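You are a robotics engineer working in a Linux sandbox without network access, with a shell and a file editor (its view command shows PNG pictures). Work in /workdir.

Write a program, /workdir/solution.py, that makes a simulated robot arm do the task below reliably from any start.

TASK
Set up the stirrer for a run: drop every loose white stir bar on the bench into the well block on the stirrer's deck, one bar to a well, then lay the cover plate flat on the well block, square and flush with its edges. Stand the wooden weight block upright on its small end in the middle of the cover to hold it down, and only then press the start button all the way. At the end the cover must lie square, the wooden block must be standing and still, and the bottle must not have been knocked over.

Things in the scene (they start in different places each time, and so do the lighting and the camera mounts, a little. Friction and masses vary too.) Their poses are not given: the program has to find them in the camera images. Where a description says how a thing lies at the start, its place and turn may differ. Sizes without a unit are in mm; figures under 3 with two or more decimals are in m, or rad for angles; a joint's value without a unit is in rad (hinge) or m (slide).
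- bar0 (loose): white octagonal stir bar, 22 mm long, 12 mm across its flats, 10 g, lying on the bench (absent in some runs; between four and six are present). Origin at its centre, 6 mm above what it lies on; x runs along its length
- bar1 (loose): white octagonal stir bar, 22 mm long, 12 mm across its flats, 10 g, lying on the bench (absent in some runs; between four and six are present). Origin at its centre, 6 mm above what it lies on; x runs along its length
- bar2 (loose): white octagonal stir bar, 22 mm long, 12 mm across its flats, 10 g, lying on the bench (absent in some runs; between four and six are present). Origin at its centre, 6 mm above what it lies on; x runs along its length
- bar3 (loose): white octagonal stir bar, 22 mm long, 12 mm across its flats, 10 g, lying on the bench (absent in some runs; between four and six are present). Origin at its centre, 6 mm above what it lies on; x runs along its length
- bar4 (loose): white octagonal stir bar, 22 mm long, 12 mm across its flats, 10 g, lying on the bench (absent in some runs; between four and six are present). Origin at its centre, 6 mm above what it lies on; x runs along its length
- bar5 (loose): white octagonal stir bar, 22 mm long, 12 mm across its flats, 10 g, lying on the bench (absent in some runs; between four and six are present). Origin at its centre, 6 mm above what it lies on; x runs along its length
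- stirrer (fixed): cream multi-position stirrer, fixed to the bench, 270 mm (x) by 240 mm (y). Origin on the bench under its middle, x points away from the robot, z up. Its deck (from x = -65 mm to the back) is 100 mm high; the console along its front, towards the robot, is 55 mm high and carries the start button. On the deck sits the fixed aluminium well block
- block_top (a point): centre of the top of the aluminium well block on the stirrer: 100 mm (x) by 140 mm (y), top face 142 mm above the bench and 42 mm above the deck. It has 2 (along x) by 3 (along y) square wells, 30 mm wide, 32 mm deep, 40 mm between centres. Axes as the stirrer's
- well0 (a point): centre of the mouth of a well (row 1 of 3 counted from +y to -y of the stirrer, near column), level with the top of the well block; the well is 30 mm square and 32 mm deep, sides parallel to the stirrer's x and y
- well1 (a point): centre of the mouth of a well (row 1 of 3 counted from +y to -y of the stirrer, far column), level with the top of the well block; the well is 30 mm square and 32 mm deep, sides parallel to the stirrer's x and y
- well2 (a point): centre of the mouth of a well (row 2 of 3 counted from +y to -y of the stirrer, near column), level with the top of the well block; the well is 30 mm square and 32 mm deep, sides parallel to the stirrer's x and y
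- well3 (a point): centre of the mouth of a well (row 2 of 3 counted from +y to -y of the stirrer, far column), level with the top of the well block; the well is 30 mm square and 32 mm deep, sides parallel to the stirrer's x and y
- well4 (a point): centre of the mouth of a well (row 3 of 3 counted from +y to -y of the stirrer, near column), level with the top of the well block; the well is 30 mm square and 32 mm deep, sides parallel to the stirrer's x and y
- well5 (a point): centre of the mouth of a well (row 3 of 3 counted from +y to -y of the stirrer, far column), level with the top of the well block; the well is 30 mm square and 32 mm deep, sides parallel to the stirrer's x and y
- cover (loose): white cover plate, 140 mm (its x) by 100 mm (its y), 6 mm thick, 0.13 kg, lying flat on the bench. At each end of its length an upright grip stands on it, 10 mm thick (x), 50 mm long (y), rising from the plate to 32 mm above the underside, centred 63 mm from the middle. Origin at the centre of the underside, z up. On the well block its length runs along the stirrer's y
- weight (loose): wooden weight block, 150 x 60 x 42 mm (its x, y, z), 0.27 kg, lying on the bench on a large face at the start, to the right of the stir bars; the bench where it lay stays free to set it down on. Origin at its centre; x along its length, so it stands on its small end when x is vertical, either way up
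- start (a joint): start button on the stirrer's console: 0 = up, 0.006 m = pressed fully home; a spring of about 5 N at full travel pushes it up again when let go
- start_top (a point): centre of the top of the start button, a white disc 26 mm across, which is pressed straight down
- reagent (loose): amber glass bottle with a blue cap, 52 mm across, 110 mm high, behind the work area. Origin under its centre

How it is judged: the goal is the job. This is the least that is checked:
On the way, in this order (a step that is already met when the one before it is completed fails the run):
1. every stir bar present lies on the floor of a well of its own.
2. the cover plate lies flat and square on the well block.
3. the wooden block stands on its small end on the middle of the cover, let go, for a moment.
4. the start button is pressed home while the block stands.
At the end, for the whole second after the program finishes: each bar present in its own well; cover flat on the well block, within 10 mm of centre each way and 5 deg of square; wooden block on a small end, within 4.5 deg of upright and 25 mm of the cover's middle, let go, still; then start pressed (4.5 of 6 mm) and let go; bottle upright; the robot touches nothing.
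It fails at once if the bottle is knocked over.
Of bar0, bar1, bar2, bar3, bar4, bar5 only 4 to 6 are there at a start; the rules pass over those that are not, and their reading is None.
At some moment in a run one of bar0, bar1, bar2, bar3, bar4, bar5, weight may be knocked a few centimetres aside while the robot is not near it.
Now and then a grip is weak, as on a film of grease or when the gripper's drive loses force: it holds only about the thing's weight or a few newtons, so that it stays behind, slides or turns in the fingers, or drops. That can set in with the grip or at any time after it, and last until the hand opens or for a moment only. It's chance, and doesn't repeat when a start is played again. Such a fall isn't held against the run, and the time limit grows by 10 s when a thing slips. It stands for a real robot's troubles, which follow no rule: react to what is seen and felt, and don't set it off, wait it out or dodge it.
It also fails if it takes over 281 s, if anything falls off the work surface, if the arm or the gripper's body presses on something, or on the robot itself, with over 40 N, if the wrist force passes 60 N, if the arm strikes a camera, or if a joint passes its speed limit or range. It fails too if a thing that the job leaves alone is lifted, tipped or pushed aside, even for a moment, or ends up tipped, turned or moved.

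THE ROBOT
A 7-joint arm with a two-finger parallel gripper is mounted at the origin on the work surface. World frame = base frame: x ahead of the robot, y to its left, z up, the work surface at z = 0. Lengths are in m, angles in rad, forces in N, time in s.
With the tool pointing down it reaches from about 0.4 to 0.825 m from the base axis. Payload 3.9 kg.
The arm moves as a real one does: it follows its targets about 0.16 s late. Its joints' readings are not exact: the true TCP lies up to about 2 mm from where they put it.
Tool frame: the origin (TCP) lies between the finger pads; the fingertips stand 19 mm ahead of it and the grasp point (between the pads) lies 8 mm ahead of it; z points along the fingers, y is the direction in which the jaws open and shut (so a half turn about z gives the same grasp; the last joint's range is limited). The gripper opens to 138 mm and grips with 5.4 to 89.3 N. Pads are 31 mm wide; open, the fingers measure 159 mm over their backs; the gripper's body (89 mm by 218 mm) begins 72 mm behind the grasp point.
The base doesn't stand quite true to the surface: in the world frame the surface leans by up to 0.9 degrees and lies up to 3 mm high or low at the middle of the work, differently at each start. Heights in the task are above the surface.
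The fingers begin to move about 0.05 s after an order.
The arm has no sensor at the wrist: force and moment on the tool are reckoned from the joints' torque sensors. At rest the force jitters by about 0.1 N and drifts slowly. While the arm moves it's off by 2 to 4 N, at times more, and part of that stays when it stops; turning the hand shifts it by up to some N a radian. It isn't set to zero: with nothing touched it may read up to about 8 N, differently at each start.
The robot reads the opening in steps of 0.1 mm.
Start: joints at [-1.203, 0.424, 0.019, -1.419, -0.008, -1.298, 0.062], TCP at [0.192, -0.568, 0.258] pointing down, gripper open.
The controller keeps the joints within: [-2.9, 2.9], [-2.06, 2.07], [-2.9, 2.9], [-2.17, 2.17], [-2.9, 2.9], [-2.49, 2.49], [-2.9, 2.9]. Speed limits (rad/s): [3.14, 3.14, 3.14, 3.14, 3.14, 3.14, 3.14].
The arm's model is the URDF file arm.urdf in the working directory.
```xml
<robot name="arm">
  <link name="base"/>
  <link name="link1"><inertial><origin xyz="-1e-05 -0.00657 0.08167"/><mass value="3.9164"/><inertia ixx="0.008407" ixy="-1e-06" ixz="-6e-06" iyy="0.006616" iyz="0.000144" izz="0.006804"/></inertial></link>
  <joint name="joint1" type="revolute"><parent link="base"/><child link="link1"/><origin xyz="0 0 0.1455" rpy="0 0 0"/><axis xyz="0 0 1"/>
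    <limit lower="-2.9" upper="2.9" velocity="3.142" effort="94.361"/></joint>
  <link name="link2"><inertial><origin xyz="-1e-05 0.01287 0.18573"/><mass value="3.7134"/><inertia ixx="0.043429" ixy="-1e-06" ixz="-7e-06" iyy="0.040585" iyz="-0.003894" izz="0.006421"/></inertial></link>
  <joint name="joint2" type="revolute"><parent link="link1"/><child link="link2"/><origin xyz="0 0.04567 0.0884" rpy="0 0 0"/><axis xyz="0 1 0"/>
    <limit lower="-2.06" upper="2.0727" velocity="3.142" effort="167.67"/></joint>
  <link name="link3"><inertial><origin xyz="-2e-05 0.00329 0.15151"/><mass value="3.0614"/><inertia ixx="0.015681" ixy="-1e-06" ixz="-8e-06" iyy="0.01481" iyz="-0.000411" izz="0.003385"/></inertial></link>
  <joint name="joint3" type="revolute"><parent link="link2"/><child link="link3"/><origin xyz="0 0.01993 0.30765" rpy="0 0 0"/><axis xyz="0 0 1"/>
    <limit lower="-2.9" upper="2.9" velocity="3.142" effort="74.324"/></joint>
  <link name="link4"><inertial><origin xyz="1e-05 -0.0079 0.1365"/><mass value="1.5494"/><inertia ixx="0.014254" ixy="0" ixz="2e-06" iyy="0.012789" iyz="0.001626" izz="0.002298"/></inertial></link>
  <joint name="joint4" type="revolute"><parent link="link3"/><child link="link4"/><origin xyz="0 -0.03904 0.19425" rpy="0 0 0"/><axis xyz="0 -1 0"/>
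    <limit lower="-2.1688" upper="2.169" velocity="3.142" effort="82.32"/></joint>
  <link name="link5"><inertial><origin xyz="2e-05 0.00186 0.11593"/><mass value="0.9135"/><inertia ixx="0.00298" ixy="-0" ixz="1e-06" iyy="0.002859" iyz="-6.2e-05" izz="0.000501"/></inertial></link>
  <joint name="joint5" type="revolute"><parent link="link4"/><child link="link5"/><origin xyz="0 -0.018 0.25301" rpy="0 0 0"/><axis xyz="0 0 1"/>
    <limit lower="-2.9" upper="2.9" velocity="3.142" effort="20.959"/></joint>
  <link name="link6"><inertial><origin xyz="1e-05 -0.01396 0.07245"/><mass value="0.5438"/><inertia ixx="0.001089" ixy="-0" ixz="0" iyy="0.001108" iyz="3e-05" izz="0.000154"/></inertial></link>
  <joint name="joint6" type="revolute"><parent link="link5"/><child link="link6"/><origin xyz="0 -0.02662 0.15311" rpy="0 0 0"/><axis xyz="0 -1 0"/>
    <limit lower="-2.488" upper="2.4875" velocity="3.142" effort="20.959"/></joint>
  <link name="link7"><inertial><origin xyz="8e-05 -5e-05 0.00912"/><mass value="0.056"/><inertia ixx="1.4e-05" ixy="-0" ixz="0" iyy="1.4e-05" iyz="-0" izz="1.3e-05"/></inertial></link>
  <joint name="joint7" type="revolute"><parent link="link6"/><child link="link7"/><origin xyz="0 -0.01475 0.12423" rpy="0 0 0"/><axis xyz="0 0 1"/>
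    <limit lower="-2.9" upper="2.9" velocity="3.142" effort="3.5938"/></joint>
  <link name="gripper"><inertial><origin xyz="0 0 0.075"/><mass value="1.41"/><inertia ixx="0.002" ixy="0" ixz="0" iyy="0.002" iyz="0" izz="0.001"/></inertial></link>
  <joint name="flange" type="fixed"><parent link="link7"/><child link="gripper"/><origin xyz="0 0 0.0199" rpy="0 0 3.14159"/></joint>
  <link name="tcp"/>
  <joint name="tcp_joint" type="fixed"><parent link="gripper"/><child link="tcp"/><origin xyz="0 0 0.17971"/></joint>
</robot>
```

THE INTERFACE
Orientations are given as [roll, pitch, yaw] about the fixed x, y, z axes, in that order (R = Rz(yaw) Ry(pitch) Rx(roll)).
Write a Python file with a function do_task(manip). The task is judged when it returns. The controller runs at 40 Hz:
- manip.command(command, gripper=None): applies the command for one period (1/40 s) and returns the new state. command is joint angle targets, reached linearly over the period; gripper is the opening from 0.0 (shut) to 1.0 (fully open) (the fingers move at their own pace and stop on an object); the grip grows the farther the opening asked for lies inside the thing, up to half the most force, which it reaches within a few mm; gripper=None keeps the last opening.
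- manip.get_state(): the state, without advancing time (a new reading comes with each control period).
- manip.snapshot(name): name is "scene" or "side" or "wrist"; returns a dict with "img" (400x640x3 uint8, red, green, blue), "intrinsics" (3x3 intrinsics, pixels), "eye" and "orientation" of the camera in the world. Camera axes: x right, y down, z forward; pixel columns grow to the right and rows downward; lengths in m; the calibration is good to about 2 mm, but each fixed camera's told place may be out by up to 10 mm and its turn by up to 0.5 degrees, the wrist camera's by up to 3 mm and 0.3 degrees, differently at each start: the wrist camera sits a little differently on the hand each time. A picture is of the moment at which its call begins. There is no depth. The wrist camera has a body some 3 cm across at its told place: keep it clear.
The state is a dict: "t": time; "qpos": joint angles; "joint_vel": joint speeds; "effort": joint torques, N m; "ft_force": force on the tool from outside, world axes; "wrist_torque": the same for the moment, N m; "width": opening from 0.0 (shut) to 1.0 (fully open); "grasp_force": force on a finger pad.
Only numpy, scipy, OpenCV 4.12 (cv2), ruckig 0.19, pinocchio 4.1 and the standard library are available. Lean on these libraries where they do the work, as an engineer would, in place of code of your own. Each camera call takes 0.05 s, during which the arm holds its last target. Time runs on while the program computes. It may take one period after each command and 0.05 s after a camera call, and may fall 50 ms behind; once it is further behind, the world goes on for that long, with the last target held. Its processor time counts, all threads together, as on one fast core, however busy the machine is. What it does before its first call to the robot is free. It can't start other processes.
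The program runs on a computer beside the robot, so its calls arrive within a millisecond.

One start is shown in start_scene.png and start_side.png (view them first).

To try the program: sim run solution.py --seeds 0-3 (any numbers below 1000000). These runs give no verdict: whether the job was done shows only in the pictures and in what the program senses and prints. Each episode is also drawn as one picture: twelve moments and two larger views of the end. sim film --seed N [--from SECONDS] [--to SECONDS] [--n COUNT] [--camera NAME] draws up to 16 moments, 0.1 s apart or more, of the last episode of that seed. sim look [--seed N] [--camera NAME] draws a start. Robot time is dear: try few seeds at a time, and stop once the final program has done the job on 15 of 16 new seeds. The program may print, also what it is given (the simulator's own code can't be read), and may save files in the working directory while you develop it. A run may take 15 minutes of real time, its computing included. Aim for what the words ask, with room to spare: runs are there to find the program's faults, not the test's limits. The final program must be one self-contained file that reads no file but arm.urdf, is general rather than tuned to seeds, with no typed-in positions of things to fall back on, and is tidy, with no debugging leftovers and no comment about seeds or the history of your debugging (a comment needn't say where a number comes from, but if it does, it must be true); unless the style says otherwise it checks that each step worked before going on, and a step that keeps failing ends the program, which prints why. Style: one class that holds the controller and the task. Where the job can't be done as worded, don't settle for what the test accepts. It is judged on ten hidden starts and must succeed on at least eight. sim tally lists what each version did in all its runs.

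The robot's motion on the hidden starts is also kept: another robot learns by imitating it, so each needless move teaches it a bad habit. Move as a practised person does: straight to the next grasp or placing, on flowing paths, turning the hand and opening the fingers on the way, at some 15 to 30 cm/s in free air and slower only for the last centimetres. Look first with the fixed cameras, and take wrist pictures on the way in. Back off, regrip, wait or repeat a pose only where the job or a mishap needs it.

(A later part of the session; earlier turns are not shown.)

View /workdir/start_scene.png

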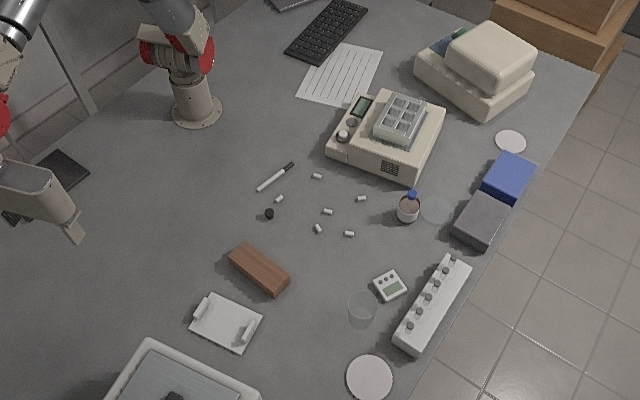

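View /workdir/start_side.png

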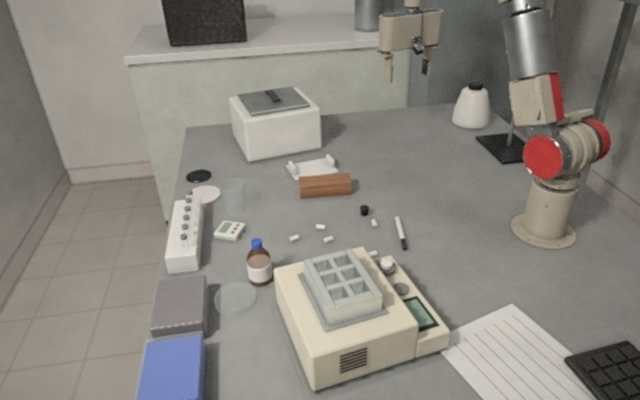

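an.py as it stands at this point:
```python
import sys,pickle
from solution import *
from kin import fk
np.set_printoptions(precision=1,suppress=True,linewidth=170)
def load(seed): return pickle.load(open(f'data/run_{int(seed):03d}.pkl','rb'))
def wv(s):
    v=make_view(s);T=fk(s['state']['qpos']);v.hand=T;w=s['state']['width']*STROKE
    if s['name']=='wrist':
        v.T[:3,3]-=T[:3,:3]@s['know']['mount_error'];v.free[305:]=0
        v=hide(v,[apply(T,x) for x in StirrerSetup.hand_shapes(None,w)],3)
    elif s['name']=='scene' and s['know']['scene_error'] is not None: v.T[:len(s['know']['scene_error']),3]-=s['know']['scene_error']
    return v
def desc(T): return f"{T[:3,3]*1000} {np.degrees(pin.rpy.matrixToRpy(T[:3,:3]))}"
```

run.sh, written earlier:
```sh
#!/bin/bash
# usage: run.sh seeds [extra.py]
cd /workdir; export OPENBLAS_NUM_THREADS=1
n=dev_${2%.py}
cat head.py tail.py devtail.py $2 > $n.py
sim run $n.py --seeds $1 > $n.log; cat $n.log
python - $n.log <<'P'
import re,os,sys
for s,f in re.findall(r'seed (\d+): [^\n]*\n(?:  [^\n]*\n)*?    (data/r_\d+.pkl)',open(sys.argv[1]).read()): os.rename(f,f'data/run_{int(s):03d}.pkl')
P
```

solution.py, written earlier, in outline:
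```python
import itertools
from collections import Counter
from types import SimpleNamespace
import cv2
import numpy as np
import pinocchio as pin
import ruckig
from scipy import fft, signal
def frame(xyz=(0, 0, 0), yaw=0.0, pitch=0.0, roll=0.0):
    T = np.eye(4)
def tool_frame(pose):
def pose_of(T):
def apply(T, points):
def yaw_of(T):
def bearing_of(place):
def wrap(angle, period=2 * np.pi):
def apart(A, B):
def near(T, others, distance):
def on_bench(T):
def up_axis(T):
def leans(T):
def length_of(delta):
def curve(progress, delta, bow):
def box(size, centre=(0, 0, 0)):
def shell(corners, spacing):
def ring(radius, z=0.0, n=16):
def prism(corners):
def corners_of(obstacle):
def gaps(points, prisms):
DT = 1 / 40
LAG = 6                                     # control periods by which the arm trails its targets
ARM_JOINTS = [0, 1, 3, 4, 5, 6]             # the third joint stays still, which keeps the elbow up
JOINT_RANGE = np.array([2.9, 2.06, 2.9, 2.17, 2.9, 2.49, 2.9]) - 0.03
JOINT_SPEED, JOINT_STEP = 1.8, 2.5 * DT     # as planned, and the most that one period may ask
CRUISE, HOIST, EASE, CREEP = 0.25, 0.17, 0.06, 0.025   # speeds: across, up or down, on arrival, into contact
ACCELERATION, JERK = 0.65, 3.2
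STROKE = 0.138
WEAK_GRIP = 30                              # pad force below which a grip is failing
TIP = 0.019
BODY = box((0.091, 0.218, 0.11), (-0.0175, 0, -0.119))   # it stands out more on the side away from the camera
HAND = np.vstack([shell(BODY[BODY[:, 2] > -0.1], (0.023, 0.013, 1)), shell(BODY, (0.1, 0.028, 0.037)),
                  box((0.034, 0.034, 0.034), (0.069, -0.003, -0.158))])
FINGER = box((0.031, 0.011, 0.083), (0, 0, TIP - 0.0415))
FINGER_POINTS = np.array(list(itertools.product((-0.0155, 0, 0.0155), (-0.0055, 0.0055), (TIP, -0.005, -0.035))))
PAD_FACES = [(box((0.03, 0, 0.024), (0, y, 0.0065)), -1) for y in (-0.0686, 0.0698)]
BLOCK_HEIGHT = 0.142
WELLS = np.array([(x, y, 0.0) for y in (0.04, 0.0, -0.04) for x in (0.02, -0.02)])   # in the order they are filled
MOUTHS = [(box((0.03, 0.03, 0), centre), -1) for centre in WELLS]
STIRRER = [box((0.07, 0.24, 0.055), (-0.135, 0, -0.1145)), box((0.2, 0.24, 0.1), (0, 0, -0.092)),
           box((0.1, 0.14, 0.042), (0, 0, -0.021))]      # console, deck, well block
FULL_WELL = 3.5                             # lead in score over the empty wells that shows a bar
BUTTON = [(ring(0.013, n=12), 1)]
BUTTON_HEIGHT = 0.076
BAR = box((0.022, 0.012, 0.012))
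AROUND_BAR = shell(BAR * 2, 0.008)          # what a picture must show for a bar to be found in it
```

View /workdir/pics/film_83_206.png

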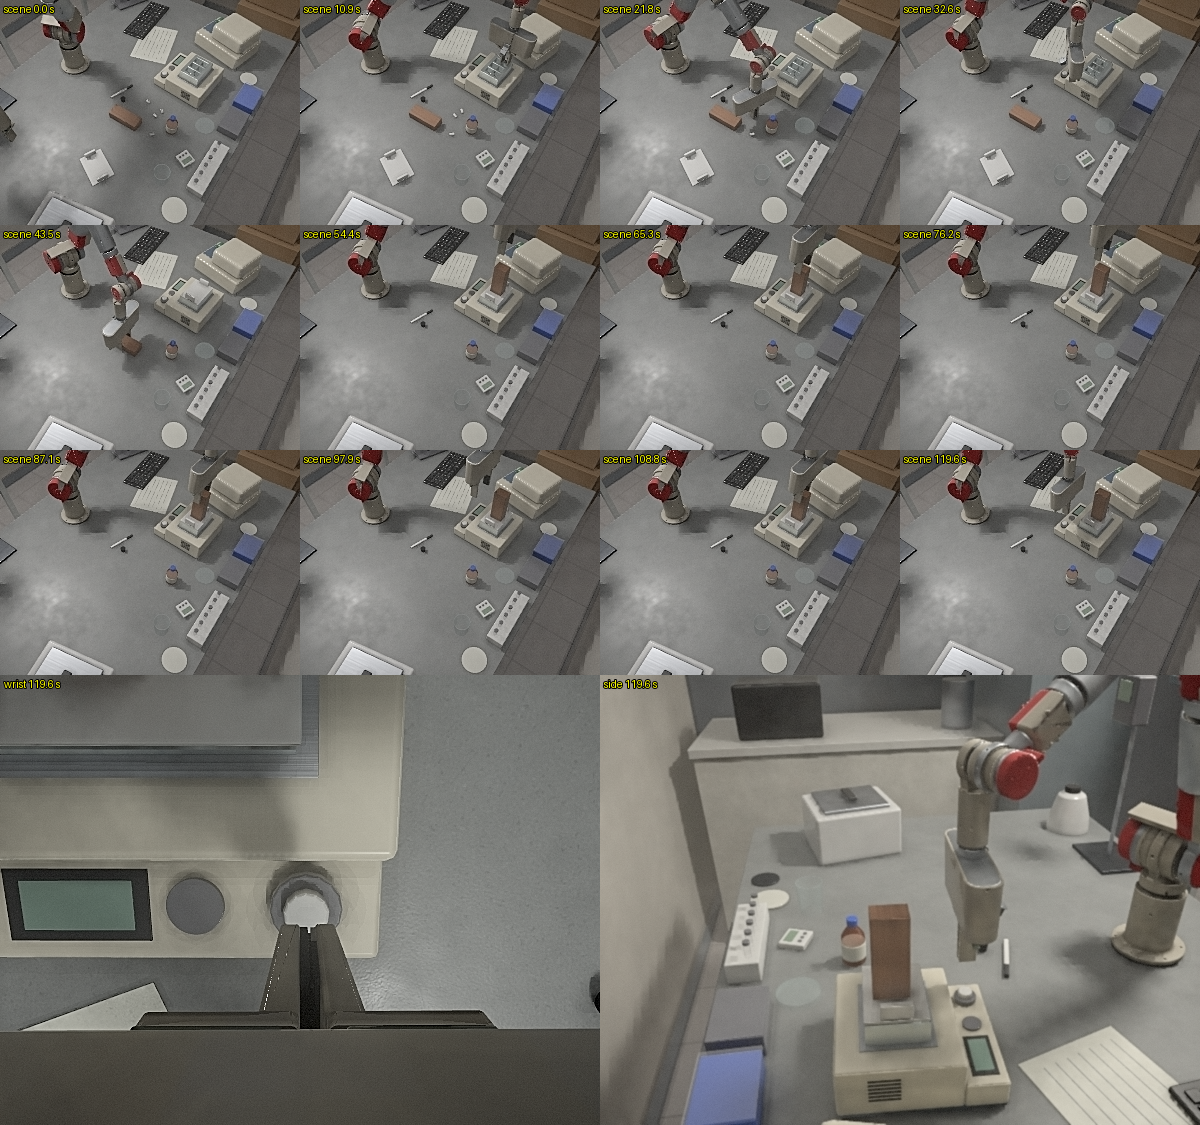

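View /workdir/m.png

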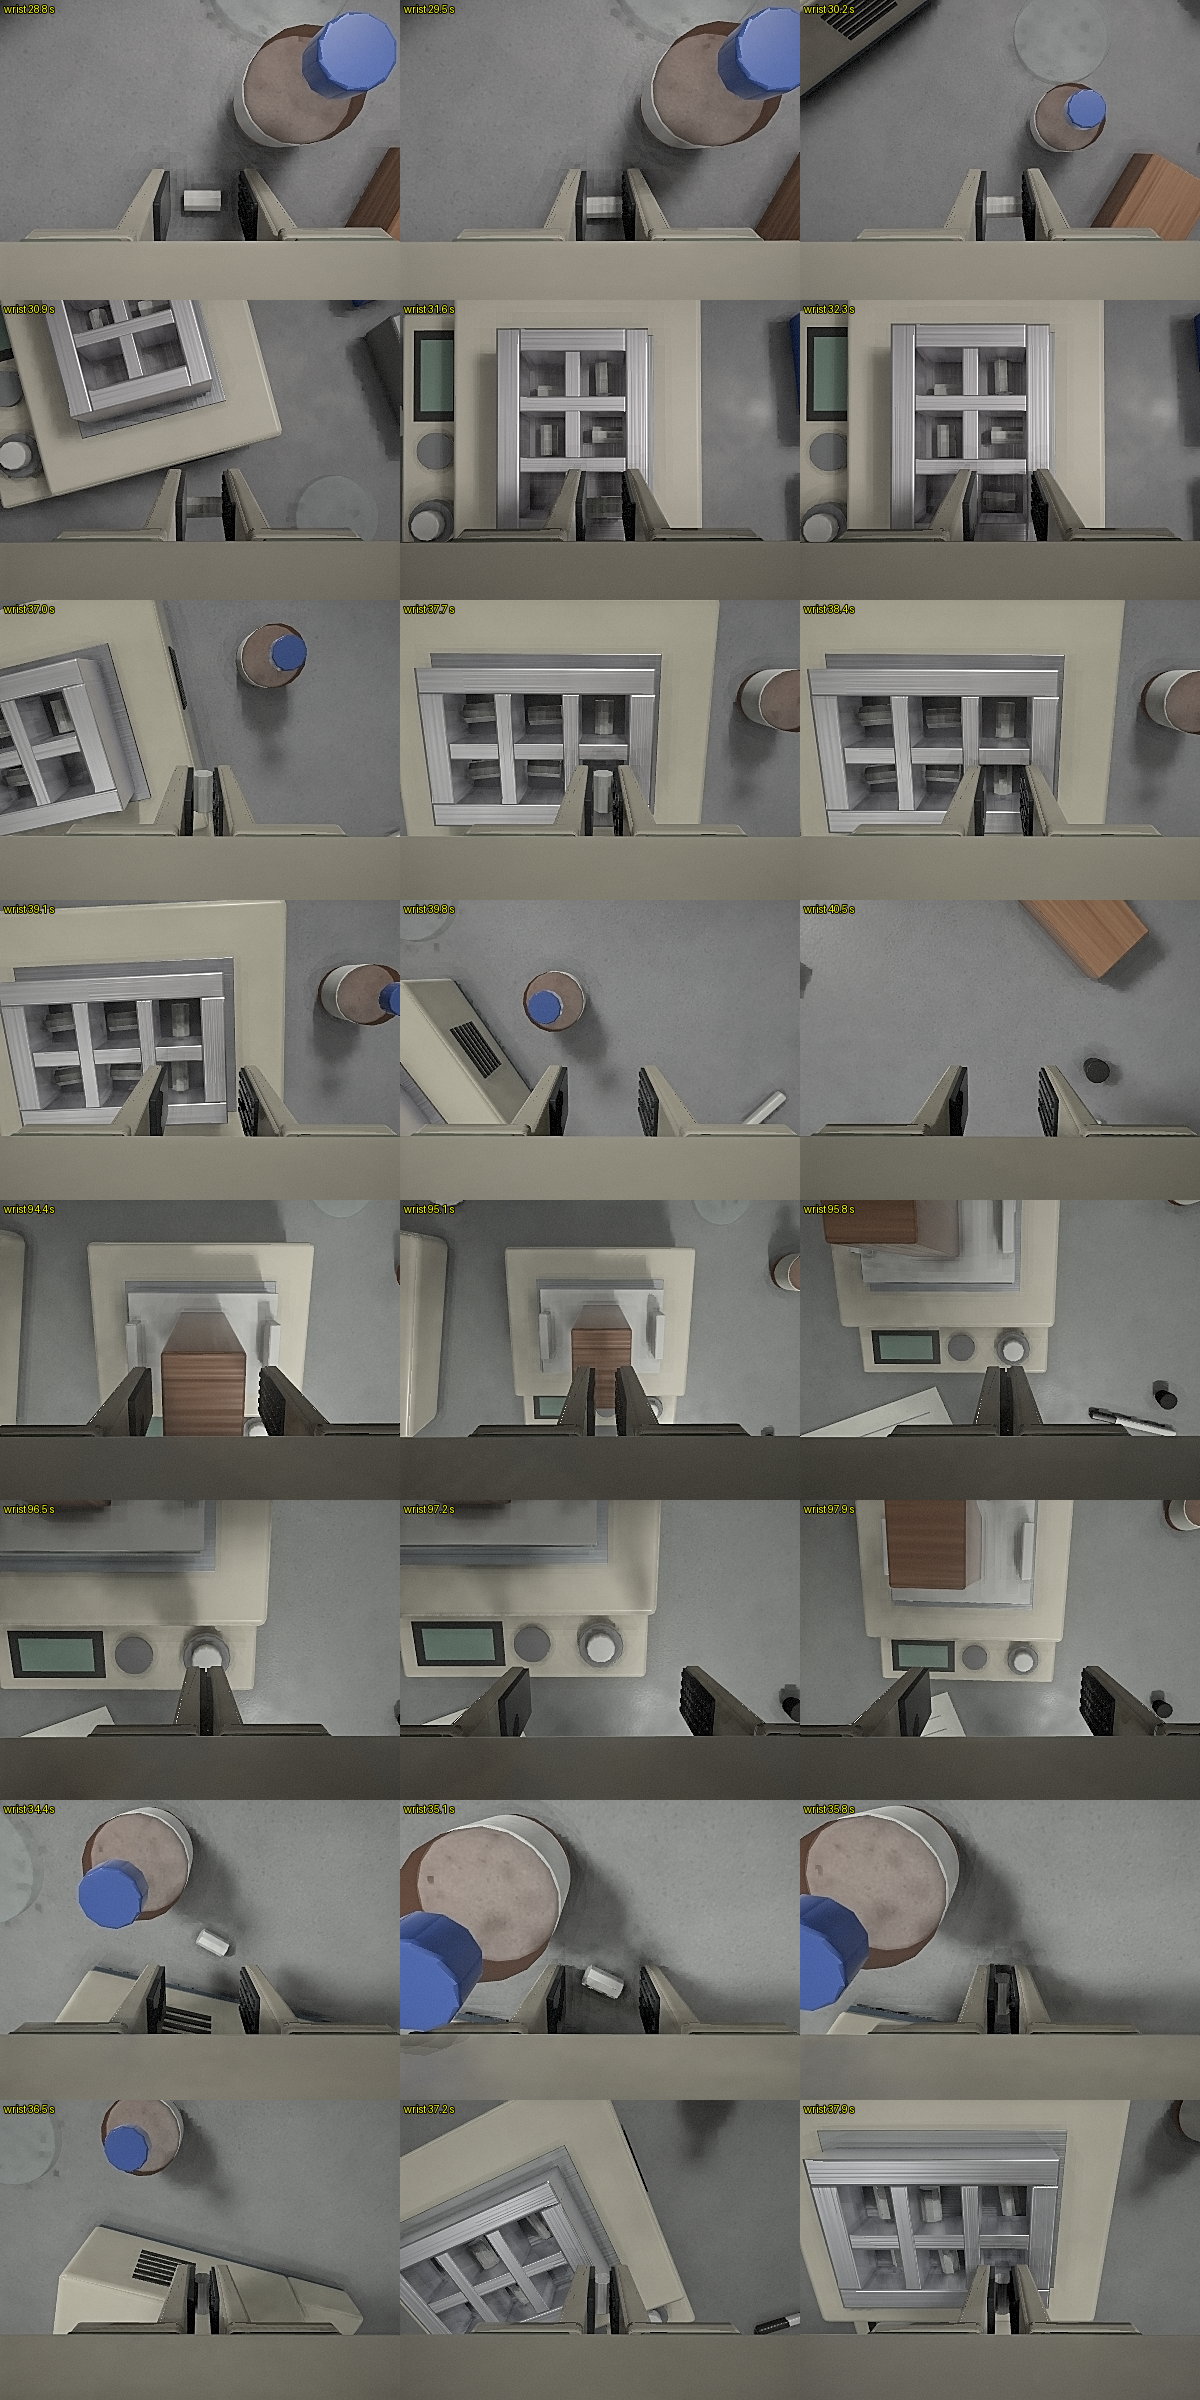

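```bash
cd /workdir && cat > stop.py <<'E'
def HOOK(job, g):
    if job.state['t'] > 61: raise RuntimeError('enough')
    return g
E
./run.sh 206 stop.py | grep -v "^      \|^$" | head -20; export OPENBLAS_NUM_THREADS=1; python - <<'E'
from an import *
r=load(206);ims=[]
for s in r['shots']:
    t=s['state']['t']
    if t<5.5 or t>42:
        k=s['know'];v=wv(s);print(round(t,2),s['name'],s['who'],k['scene_error'] if k.get('scene_error') is None else k['scene_error']*1000,[b[:2,3]*1000 for b in k['bars']] if k.get('bars') is not None else '')
        if s['who']=='check_weight' or (t>50 and s['name']=='wrist' and s['who'] in('move_weight',)):
            T=find_weight(v,k['cover'][2,3]+.006,RESTS[:1]);print('   ',None if T is None else desc(np.linalg.inv(k['cover'])@T))
            x=s['img'][:,:,::-1].copy();m=wood_mask(v)*255
            for W,c in((T,(0,255,0)),(k['weight'],(255,0,0))):
                if W is not None: cv2.polylines(x,[cv2.convexHull(np.int32(project(v,apply(W,WEIGHT))))],True,c,1)
            y=np.hstack([x,np.dstack([m]*3)])
            if s['name']=='scene':
                u,w=np.int32(project(v,k['weight'][:3,3]));y=np.hstack([cv2.resize(a[max(w-50,0):max(w-50,0)+100,u-40:u+40],(320,400),interpolation=0) for a in (x,np.dstack([m]*3),np.dstack([np.uint8(np.clip(v.warm*2,0,255))]*3),np.dstack([np.uint8(np.clip(v.red*4,0,255))]*3))])
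            ims.append(y)
cv2.imwrite('m.png',np.vstack(ims[:4]))
E
```

View /workdir/m.png

```text
seed 206: ran (62.53 s, 0.46 s of it while the program computed)
  peaks (forces smoothed over 0.04 s; joint_speed as a share of its limit): {'wrist_N': 14.87, 'joint_speed': 0.48}
  printed:
    4.8 s, load_bar: the bar is not where it seemed to be
    49.5 s, press_start: the weight does not stand on the middle of the cover
    53.0 s, move_weight: the weight is not where it seemed to be
    59.3 s, press_start: the weight does not stand on the middle of the cover
    RuntimeError: enough
    
    plane [-0.0026  0.0051 -0.0022] 3 filled 4 [9.8, 8.8, 10.7, 11.4, 0.0, 0.0]
    weak [(8.5, 22, 20)] slow [(2.8, 'fetch_bar', 72, 0, 3), (4.0, 'watch_bench', 175, 0, 17), (5.0, 'watch_bench', 212, 0, 32), (11.9, 'watch_bench', 64, 0, 24), (24.5, 'watch_bench', 83, 0, 20), (52.0, 'locate_weight', 124, 0, 2)]
    data/r_1799226740683343902.pkl
seed 206 drawn, picture: /workdir/pics/film_84_206.png
1 run
0.0 scene survey None []
0.05 side survey None []
0.16 wrist survey None [array([ 595.2, -129.4]), array([550.7, -34.9]), array([334.8,   5.8]), array([563.4,   6.4]), array([477. ,  15.6])]
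2.73 wrist fetch_bar None [array([ 595.2, -129.4]), array([550.7, -34.9]), array([334.8,   5.8]), array([563.4,   6.4]), array([477. ,  15.6])]
3.88 wrist search_bar None [array([ 595.2, -129.4]), array([550.7, -34.9]), array([563.4,   6.4]), array([477. ,  15.6])]
3.93 scene watch_bench None [array([ 595.2, -129.4]), array([550.7, -34.9]), array([563.4,   6.4]), array([477. ,  15.6])]
4.78 wrist search_bar [-0.5  0.2  0. ] [array([477.5,  15.4]), array([ 595.7, -129.5]), array([551.3, -35.1]), array([563.9,   6.3])]
4.83 scene watch_bench [-0.5  0.2  0. ] [array([477.5,  15.4]), array([ 595.7, -129.5]), array([551.3, -35.1]), array([563.9,   6.3])]
44.84 wrist see_held [ 0.  -7.   2.9] []
45.37 wrist see_held [ 0.  -7.   2.9] []
49.17 wrist press_start [ 0.  -7.   2.9] []
49.39 scene check_weight [ 0.  -7.   2.9] []
    [-12.7  -9.   81. ] [ 63.9  90.  157.2]
49.49 scene watch_bench [ 0.  -7.   2.9] []
50.99 wrist move_weight [ 0.  -7.   2.9] []
    None
51.82 wrist over_block [ 0.  -7.   2.9] []
51.87 scene locate_weight [ 0.  -7.   2.9] []
51.92 side locate_weight [ 0.  -7.   2.9] []
52.97 wrist locate_weight [ 0.  -7.   2.9] []
53.27 scene watch_bench [ 0.  -7.   2.9] []
54.17 wrist move_weight [ 0.  -7.   2.9] []
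    [  1.  -11.5  81. ] [ -2.   90.  178.2]
58.99 wrist press_start [ 0.  -7.   2.9] []
59.22 scene check_weight [ 0.  -7.   2.9] []
    [-13.2  -9.9  81. ] [ 50.6  90.  146.2]
59.32 scene watch_bench [ 0.  -7.   2.9] []
60.89 wrist move_weight [ 0.  -7.   2.9] []
    [-12.    4.7  81. ] [ -7.6  90.  157.4]
61.07 wrist end [ 0.  -7.   2.9] []
61.12 side end [ 0.  -7.   2.9] []
61.17 scene end [ 0.  -7.   2.9] []
```

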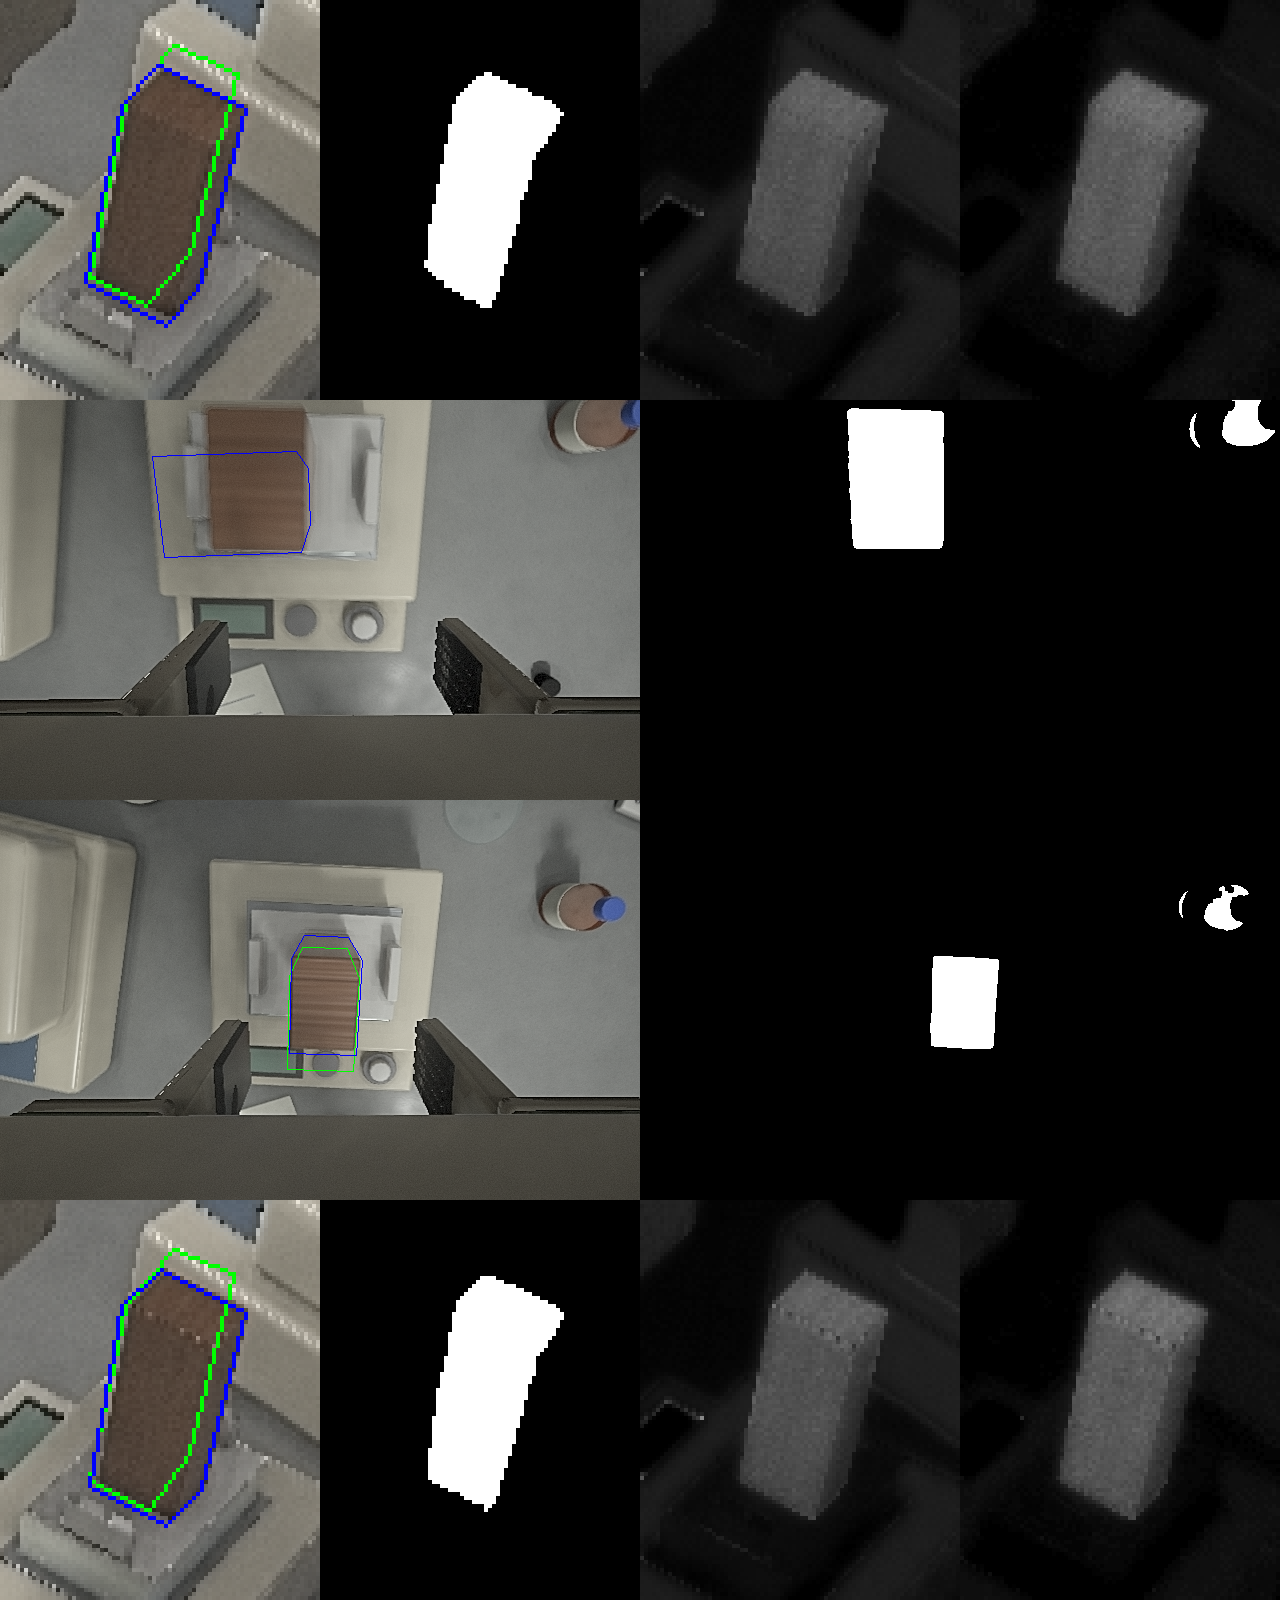

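```bash
cd /workdir && export OPENBLAS_NUM_THREADS=1; cat > b43.py <<'E'
from an import *
rad=[];tiles=[]
for seed in list(range(100,125))+[200,206]:
    try: r=load(seed)
    except Exception: continue
    for s in r['shots'][2:3]: rad.append(min(np.hypot(*b[:2,3]) for b in s['know']['bars']))
    for s in r['shots']:
        if s['who']!='check_weight': continue
        k=s['know'];v=hide(wv(s),[apply(k['bottle'],BOTTLE)],3)
        T=find_weight(v,k['cover'][2,3]+.006,RESTS[:1])
        H,sh=fit_resting(v,v.warm,[(WEIGHT,1)],k['weight'],(3,2,2))
        sT=None if T is None else fit_resting(v,v.warm,[(WEIGHT,1)],T,(2,))[1]
        ins=hide(v,[apply(H,box(WEIGHT_SIZE-.008))],1);ins=(v.free-ins.free)>0
        out=(hide(v,[apply(H,box(WEIGHT_SIZE+.012))],1).free>0)&(hide(v,[apply(H,box(WEIGHT_SIZE+.08))],1).free==0)
        red=cv2.blur(v.red,(3,3));warm=cv2.blur(v.warm,(3,3))
        print(seed,round(s['state']['t']),'search',None if T is None else (round(apart(T,k['cover'])*1000),round(sT,2)),'hyp',round(apart(H,k['cover'])*1000),round(sh,2),'red in',np.percentile(red[ins],[2,10,50]),'out',np.percentile(red[out],[50,99.5]),'warm in',np.percentile(warm[ins],[2,50]),'out',np.percentile(warm[out],[99]))
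print(np.sort(rad).round(3)*1000)
E
python b43.py
```

```text
100 58 search (17, np.float64(0.85)) hyp 10 0.93 red in [12.3 17.9 27.9] out [2.9 6.7] warm in [21.3 50. ] out [20.2]
100 67 search (5, np.float64(0.98)) hyp 5 0.89 red in [13.9 18.2 27.3] out [2.8 6.7] warm in [23.7 49. ] out [20.]
100 69 search (5, np.float64(0.96)) hyp 5 0.98 red in [13.7 18.7 28.2] out [ 3.1 11.6] warm in [23.3 51. ] out [24.6]
101 48 search (4, np.float64(0.94)) hyp 3 0.96 red in [14.6 22.8 31.8] out [2.8 6.7] warm in [25.7 58. ] out [20.3]
101 50 search (4, np.float64(0.93)) hyp 3 0.94 red in [14.8 22.5 31.9] out [3.  6.5] warm in [26.4 58.4] out [20.]
102 46 search (12, np.float64(0.85)) hyp 13 0.91 red in [19.6 24.6 32.7] out [0.4 4.5] warm in [39.2 66.6] out [18.1]
102 48 search (12, np.float64(0.92)) hyp 13 0.87 red in [20.5 25.1 32.6] out [0.6 4.9] warm in [40.4 66.5] out [18.4]
103 54 search (9, np.float64(0.7)) hyp 5 0.94 red in [11.1 20.  32.7] out [4.6 7.2] warm in [19.2 57.6] out [20.8]
103 56 search (9, np.float64(0.8)) hyp 5 0.94 red in [11.2 20.8 33.6] out [4.6 7.1] warm in [19.  59.8] out [20.9]
104 60 search (5, np.float64(0.82)) hyp 5 0.96 red in [13.  20.8 33.2] out [1.9 6.2] warm in [23.1 59.5] out [19.7]
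104 62 search (5, np.float64(0.78)) hyp 5 0.94 red in [12.6 20.8 33.1] out [2.1 8.4] warm in [22.4 59.4] out [21.7]
105 80 search (2, np.float64(0.75)) hyp 3 0.89 red in [15.8 22.4 30. ] out [0.9 6.5] warm in [29.8 56.9] out [21.1]
105 82 search (3, np.float64(0.81)) hyp 3 0.83 red in [15.3 22.2 30.2] out [0.9 5.7] warm in [28.9 56.9] out [20.7]
106 62 search (2, np.float64(0.91)) hyp 2 0.93 red in [17.  22.4 34.5] out [2.2 8. ] warm in [33.1 65.7] out [21.7]
106 64 search (2, np.float64(0.96)) hyp 2 0.96 red in [17.3 22.4 34.1] out [2.2 8.2] warm in [33.3 65. ] out [21.7]
107 45 search (15, np.float64(0.83)) hyp 7 0.66 red in [ 4.8  7.1 40.4] out [ 3.4 10.2] warm in [ 6.9 72.3] out [19.9]
107 52 search (3, np.float64(0.93)) hyp 1 0.98 red in [15.  24.8 40.3] out [3.7 6.8] warm in [23.7 72.7] out [19.4]
107 54 search (3, np.float64(0.96)) hyp 1 0.96 red in [14.7 25.1 40.8] out [3.6 7.1] warm in [23.9 73.1] out [19.3]
109 62 search (3, np.float64(0.92)) hyp 2 0.96 red in [14.8 23.  32.6] out [3.7 8. ] warm in [23.7 54.5] out [20.6]
109 64 search (3, np.float64(0.94)) hyp 1 0.98 red in [15.5 23.  32.7] out [ 3.8 11.7] warm in [23.9 54.9] out [22.7]
110 58 search (7, np.float64(0.82)) hyp 7 0.91 red in [12.8 19.9 31.7] out [1.4 5.4] warm in [23.5 58.6] out [17.7]
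110 61 search (7, np.float64(0.84)) hyp 7 0.91 red in [13.  19.8 31.7] out [1.5 5.6] warm in [23.5 58.6] out [18.3]
111 55 search (2, np.float64(0.91)) hyp 3 0.96 red in [18.9 26.8 37. ] out [2.4 5.7] warm in [33.6 70.4] out [18.9]
111 57 search (3, np.float64(0.89)) hyp 3 0.94 red in [18.6 26.5 37.4] out [2.4 5.9] warm in [34.6 71.4] out [18.9]
112 48 search (2, np.float64(0.87)) hyp 2 0.83 red in [21.4 27.3 35.6] out [0.9 5.9] warm in [41.4 70. ] out [20.1]
112 50 search (3, np.float64(0.94)) hyp 3 0.87 red in [21.3 28.2 36. ] out [1.3 6.3] warm in [40.9 70.7] out [20.8]
113 62 search (5, np.float64(0.92)) hyp 5 1.0 red in [11.9 17.4 27. ] out [2.  4.7] warm in [21.3 50.4] out [16.3]
113 64 search (5, np.float64(0.91)) hyp 6 0.96 red in [11.6 17.5 27.2] out [2.  4.9] warm in [20.9 51.1] out [16.5]
114 53 search (3, np.float64(0.76)) hyp 3 0.7 red in [11.8 21.2 30. ] out [2.3 6.9] warm in [20.2 53.9] out [22.3]
114 55 search (7, np.float64(0.72)) hyp 3 0.72 red in [10.4 20.1 29.8] out [2.4 6.8] warm in [17.4 53.8] out [22.5]
115 58 search (6, np.float64(0.72)) hyp 8 0.81 red in [14.  19.9 29.5] out [3.6 7.2] warm in [23.9 52.8] out [20.3]
115 60 search (6, np.float64(0.8)) hyp 8 0.81 red in [15.6 21.2 30.1] out [3.5 7.2] warm in [26.5 53.6] out [20.4]
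116 54 search (1, np.float64(0.8)) hyp 2 0.84 red in [14.3 22.5 30.1] out [1.7 6.4] warm in [28.9 57.3] out [21.4]
116 56 search (1, np.float64(0.78)) hyp 2 0.8 red in [14.3 22.2 30.3] out [1.9 6.6] warm in [29.8 57.9] out [21.5]
117 60 search (7, np.float64(0.91)) hyp 7 0.89 red in [15.7 19.9 27.5] out [3.  6.5] warm in [28.8 51.5] out [20.2]
117 63 search (6, np.float64(0.91)) hyp 7 0.96 red in [15.4 19.7 27.7] out [3.1 6.5] warm in [28.5 51.8] out [20.3]
118 56 search (5, np.float64(0.95)) hyp 5 0.92 red in [15.7 21.7 25.7] out [1.7 6.4] warm in [31.7 47.8] out [20.4]
118 58 search (5, np.float64(0.89)) hyp 5 0.92 red in [15.9 21.8 25.9] out [1.7 7.8] warm in [32.3 47.9] out [20.3]
119 49 search (2, np.float64(0.96)) hyp 3 1.0 red in [25.4 32.8 39.5] out [2.9 5.9] warm in [50.2 73.8] out [20.3]
119 51 search (2, np.float64(0.98)) hyp 3 1.0 red in [25.5 32.7 39.4] out [3.2 7.7] warm in [50.4 73.2] out [22.3]
120 75 search (2, np.float64(0.95)) hyp 1 0.94 red in [13.1 21.4 31.6] out [3.3 5.5] warm in [21.2 58. ] out [18.8]
120 77 search (2, np.float64(0.89)) hyp 2 0.9 red in [13.3 21.9 32.3] out [3.3 6.1] warm in [23.3 59.6] out [18.6]
121 64 search (2, np.float64(0.81)) hyp 1 0.89 red in [20.9 25.5 38.1] out [2.8 6.5] warm in [36.  71.5] out [19.9]
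121 67 search (3, np.float64(0.87)) hyp 3 0.74 red in [20.3 25.1 38. ] out [2.8 6.2] warm in [34.8 71. ] out [19.7]
122 43 search (3, np.float64(0.94)) hyp 5 0.91 red in [16.7 20.8 30.9] out [2.5 6.7] warm in [27.2 52.4] out [19.6]
122 46 search None hyp 5 0.04 red in [1.  2.  3.2] out [ 2.9 32.3] warm in [0.5 5.4] out [57.]
123 49 search (3, np.float64(0.81)) hyp 1 0.79 red in [18.2 23.2 30.8] out [1.9 5.7] warm in [31.5 54.9] out [19.3]
123 51 search (1, np.float64(0.72)) hyp 1 0.89 red in [18.3 23.3 30.9] out [2.1 6.4] warm in [32.5 55.6] out [20.7]
124 48 search (9, np.float64(0.91)) hyp 12 0.93 red in [16.3 23.9 33.5] out [3.7 6.1] warm in [31.4 62. ] out [19.7]
124 50 search (9, np.float64(0.96)) hyp 12 0.96 red in [16.2 23.7 33.5] out [3.7 5.9] warm in [31.  61.8] out [19.5]
200 61 search (1, np.float64(0.98)) hyp 2 1.0 red in [19.  23.2 30.4] out [3.4 7.5] warm in [33.8 55.9] out [22.]
200 63 search (1, np.float64(0.92)) hyp 2 0.96 red in [19.  23.  30.8] out [3.4 7.4] warm in [33.3 56.7] out [21.7]
206 49 search (16, np.float64(0.74)) hyp 5 1.0 red in [10.  13.5 22. ] out [1.4 5.2] warm in [18.9 39.6] out [17.7]
206 59 search (16, np.float64(0.74)) hyp 6 0.96 red in [10.9 14.4 21.8] out [1.4 4.9] warm in [20.4 39.5] out [17.8]
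[335. 411. 425. 426. 428. 434. 434. 438. 439. 442. 443. 445. 445. 447. 451. 454. 457. 459. 461. 467. 467. 467. 468. 473. 503. 506. 513.]
```

```bash
cd /workdir && export OPENBLAS_NUM_THREADS=1; cat > b44.py <<'E'
from an import *
ims=[]
for seed in (102,124,115,117):
    r=load(seed)
    s=[s for s in r['shots'] if s['who']=='check_weight'][0]
    k=s['know'];v=wv(s);H,sh=fit_resting(v,v.warm,[(WEIGHT,1)],k['weight'],(3,2,2))
    B=np.linalg.inv(k['block']);print(seed,k['scene_error']*1000,'put',(B@k['weight'])[:3,3]*1000,'seen',(B@H)[:3,3]*1000,'cover',(B@k['cover'])[:3,3]*1000)
    row=[]
    s0=[x for x in r['shots'] if x['who']=='watch_bench'][0]
    for x in (r['shots'][0],s):
        v=make_view(x);v.T[:3,3]-=k['scene_error']
        u,w=np.int32(project(v,k['block'][:3,3]));o=np.array([u-50,max(w-80,0)])
        im=cv2.resize(x['img'][o[1]:o[1]+120,o[0]:o[0]+100,::-1],None,fx=3,fy=3,interpolation=cv2.INTER_CUBIC)
        sh=[apply(k['block'],m) for m,_ in MOUTHS] if x is not s else [apply(k['weight'],WEIGHT),apply(k['cover'],COVER[0])]
        for p in sh: cv2.polylines(im,[cv2.convexHull(np.int32((project(v,p)-o+.5)*3))],True,(0,255,0),1)
        row.append(im)
    ims.append(np.vstack(row))
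cv2.imwrite('m.png',np.hstack(ims))
E
python b44.py
```

View /workdir/m.png

```text
102 [-7.8  5.2] put [ 0.4  2.8 79.9] seen [-4.2 11.9 79.9] cover [ 1.3 -0.1 -0. ]
Traceback (most recent call last):
  File "/workdir/b44.py", line 11, in <module>
    v=make_view(x);v.T[:3,3]-=k['scene_error']
                   ^^^^^^^^^^^^^^^^^^^^^^^^^^^
ValueError: operands could not be broadcast together with shapes (3,) (2,) (3,)
```

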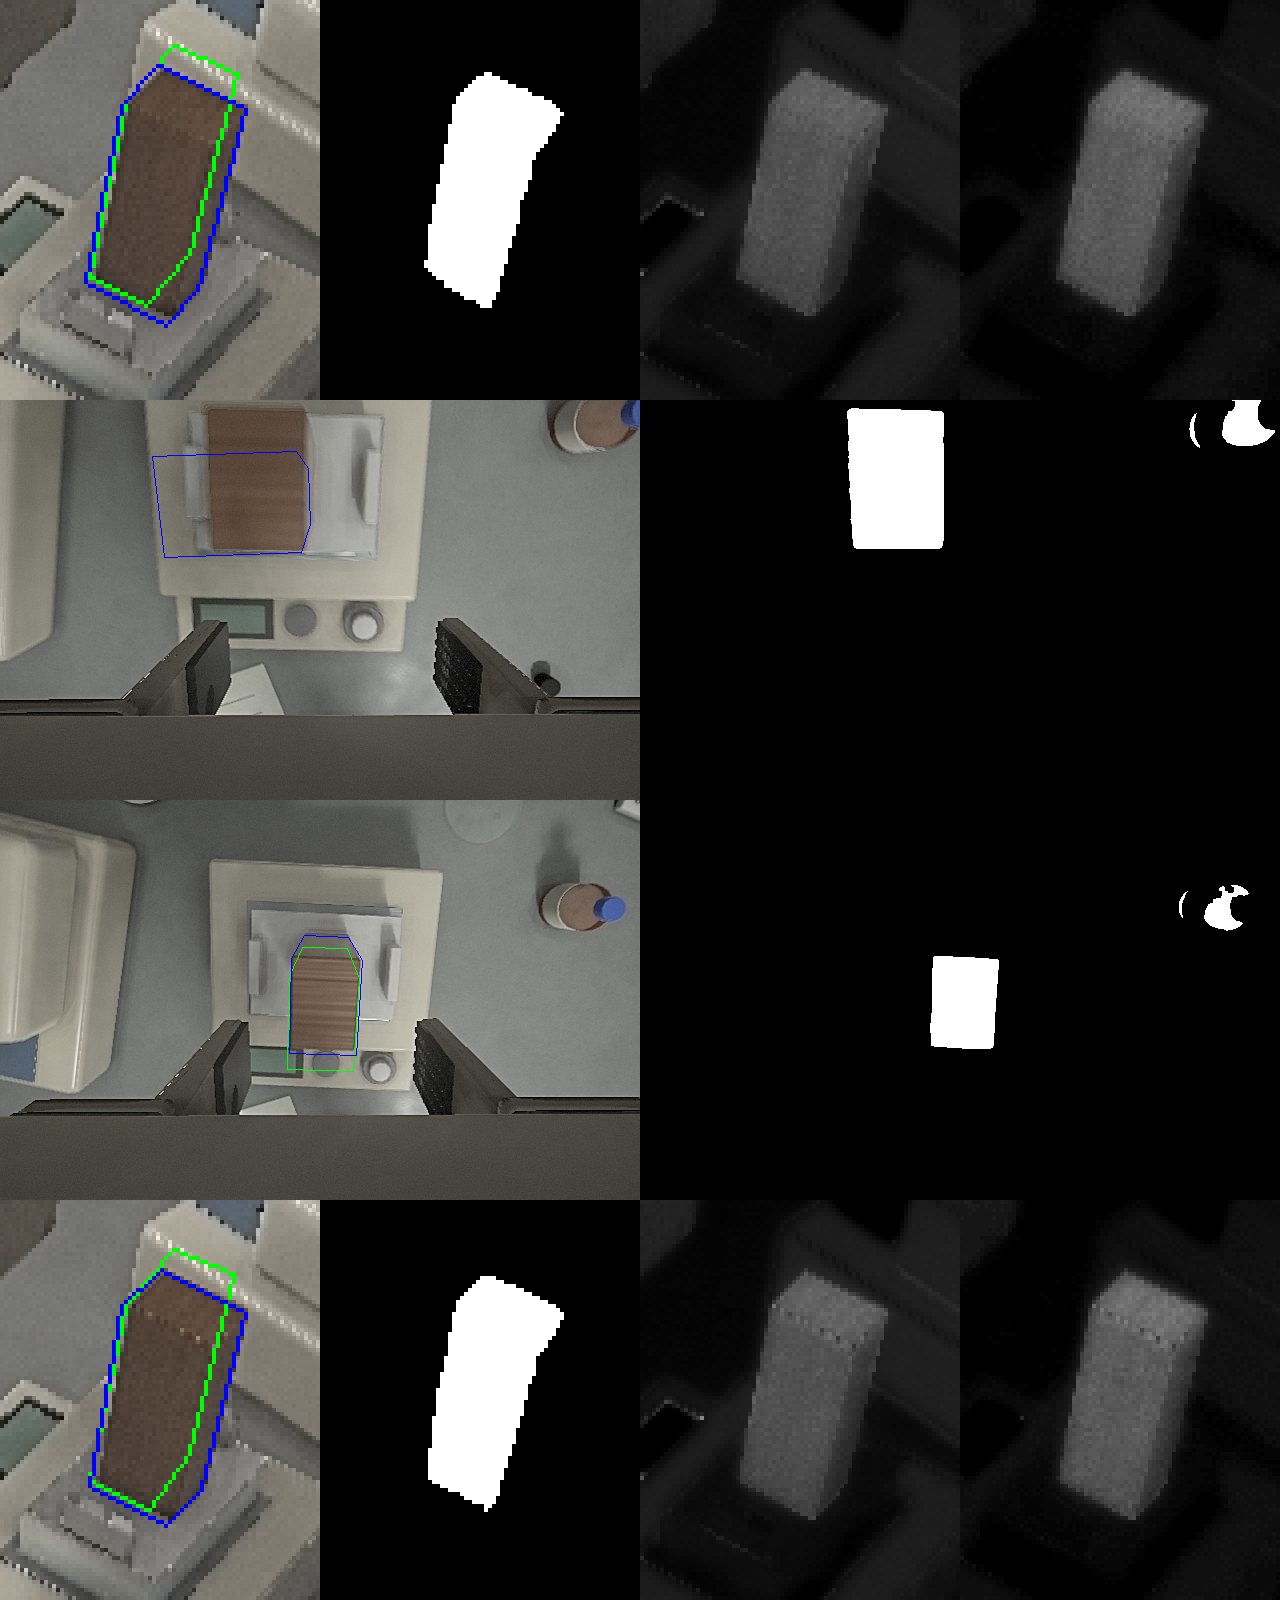

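```bash
cd /workdir && export OPENBLAS_NUM_THREADS=1; sed -i 's/(102,124,115,117)/(124,115,117,206)/' b44.py; python b44.py
```

View /workdir/m.png

```text
124 [ 1.6 20.2  1.1] put [-0.4  1.9 78.6] seen [-0.3 10.5 78.6] cover [ 0.1 -1.3 -0. ]
115 [  6.9 -24.4   3.6] put [ 1.5 -1.5 79. ] seen [ 0.6  6.9 79. ] cover [ 0.7 -0.9 -0. ]
117 [-11.5   5.1  -3.4] put [ 1.3  3.7 80. ] seen [ 0.9  7.1 80. ] cover [ 2.1 -0.  -0. ]
206 [ 0.  -7.   2.9] put [ 4.1 -4.6 80.1] seen [ 3.8  0.6 80.1] cover [ 3.1 -4.  -0. ]
```

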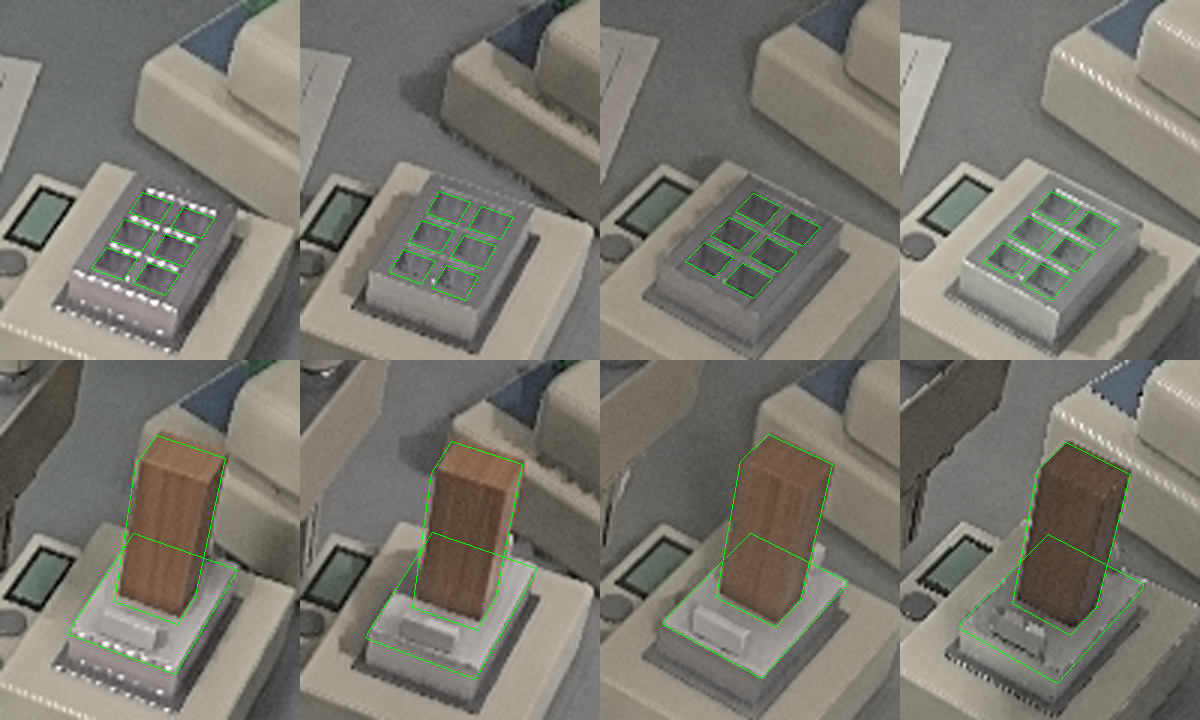

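```bash
cd /workdir && export OPENBLAS_NUM_THREADS=1; cat > b45.py <<'E'
from an import *
import solution as S
def mk(a,b):
    def wood_mask(view):
        wood = np.uint8((cv2.blur(view.red, (3, 3)) > a) & (cv2.blur(view.warm, (3, 3)) > b)) & view.free
        return cv2.morphologyEx(wood, cv2.MORPH_CLOSE, square(5, 1))
    return wood_mask
opts=[(18,28),(14,24),(12,21),(10,19)]
def iou(v,T): return 0 if T is None else max(overlap(v,T,b) for b in S.wood_blobs(v))
out={}
for seed in list(range(100,125))+[200,206]:
    try: r=load(seed)
    except Exception: continue
    for s in r['shots']:
        k=s['know']
        for o in opts:
            S.wood_mask=mk(*o)
            if s['who']=='check_weight' and len(k['scene_error'])==3:
                v=hide(wv(s),[apply(k['bottle'],BOTTLE)],3);T=find_weight(v,k['cover'][2,3]+.006,RESTS[:1]);ref=k['cover']
            elif s is r['shots'][0]:
                k=r['shots'][2]['know'];v=hide(make_view(s),[apply(k['bottle'],BOTTLE)],4);T=find_weight(v,0,RESTS[2:]);ref=k['weight']
            elif s['who']=='move_weight' and k['weight'][2,3]<.025:
                v=wv(s);T=find_weight(v,k['weight'][2,3]-.021,RESTS[2:]);ref=k['weight']
            else: break
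            out.setdefault((s['who'],o),[]).append((seed,99 if T is None else apart(T,ref)*1000,iou(v,T)))
for key,x in out.items():
    x=np.array(x);print(key,'err',np.sort(x[:,1])[-7:],'mean',x[x[:,1]<50,1].mean().round(1),'iou low',np.sort(x[:,2])[:6]*100,'206:',x[x[:,0]==206,1:2].T,x[x[:,0]==206,2]*100)
E
python b45.py
```

```text
('survey', (18, 28)) err [0. 0. 0. 0. 0. 0. 0.] mean 0.0 iou low [81.1 86.9 87.6 87.6 89.  89.5] 206: [[0.]] [81.1]
('survey', (14, 24)) err [0.2 0.2 0.3 0.4 0.4 0.5 1.2] mean 0.2 iou low [89.4 91.5 92.8 93.7 93.8 93.9] 206: [[0.]] [89.4]
('survey', (12, 21)) err [0.2 0.2 0.2 0.3 0.6 0.7 0.9] mean 0.2 iou low [91.9 92.1 92.6 93.9 95.3 95.3] 206: [[0.2]] [92.6]
('survey', (10, 19)) err [0.2 0.2 0.3 0.4 0.5 0.6 0.8] mean 0.2 iou low [90.2 90.6 93.4 93.8 93.8 94. ] 206: [[0.]] [95.2]
('move_weight', (18, 28)) err [12.3 13.  13.3 13.3 15.  18.6 99. ] mean 6.8 iou low [ 0.  71.9 71.9 74.8 77.6 79.9] 206: [[15.]] [71.9]
('move_weight', (14, 24)) err [13.1 13.3 13.6 15.  15.6 17.2 99. ] mean 7.3 iou low [ 0.  73.9 76.2 78.9 79.1 79.5] 206: [[15.]] [73.9]
('move_weight', (12, 21)) err [13.  13.5 13.7 15.  16.2 16.9 99. ] mean 6.9 iou low [ 0.  74.8 77.4 77.5 79.7 81.2] 206: [[15.]] [74.8]
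('move_weight', (10, 19)) err [10.9 12.7 13.6 13.7 15.1 16.2 99. ] mean 6.6 iou low [ 0.  75.7 77.8 78.5 81.1 81.8] 206: [[15.1]] [75.7]
('check_weight', (18, 28)) err [ 7.3  9.3  9.3 14.6 15.6 16.5 99. ] mean 4.5 iou low [ 0.  75.9 76.8 83.5 83.8 85.6] 206: [[15.6 16.5]] [76.8 75.9]
('check_weight', (14, 24)) err [ 6.3  7.1  7.1  9.3  9.3 18.9 99. ] mean 4.2 iou low [ 0.  84.5 84.7 89.7 90.2 90.8] 206: [[4.2 5.5]] [84.7 84.5]
('check_weight', (12, 21)) err [ 7.3  7.4  7.9  9.2  9.3 16.1 99. ] mean 4.2 iou low [ 0.  89.2 89.3 89.8 89.9 90.9] 206: [[4.2 4.8]] [89.8 89.9]
('check_weight', (10, 19)) err [ 7.1  7.3  7.8  9.1  9.2 19.4 99. ] mean 4.4 iou low [ 0.  88.8 89.2 89.2 89.4 89.9] 206: [[4.  5.1]] [94.1 94. ]
```

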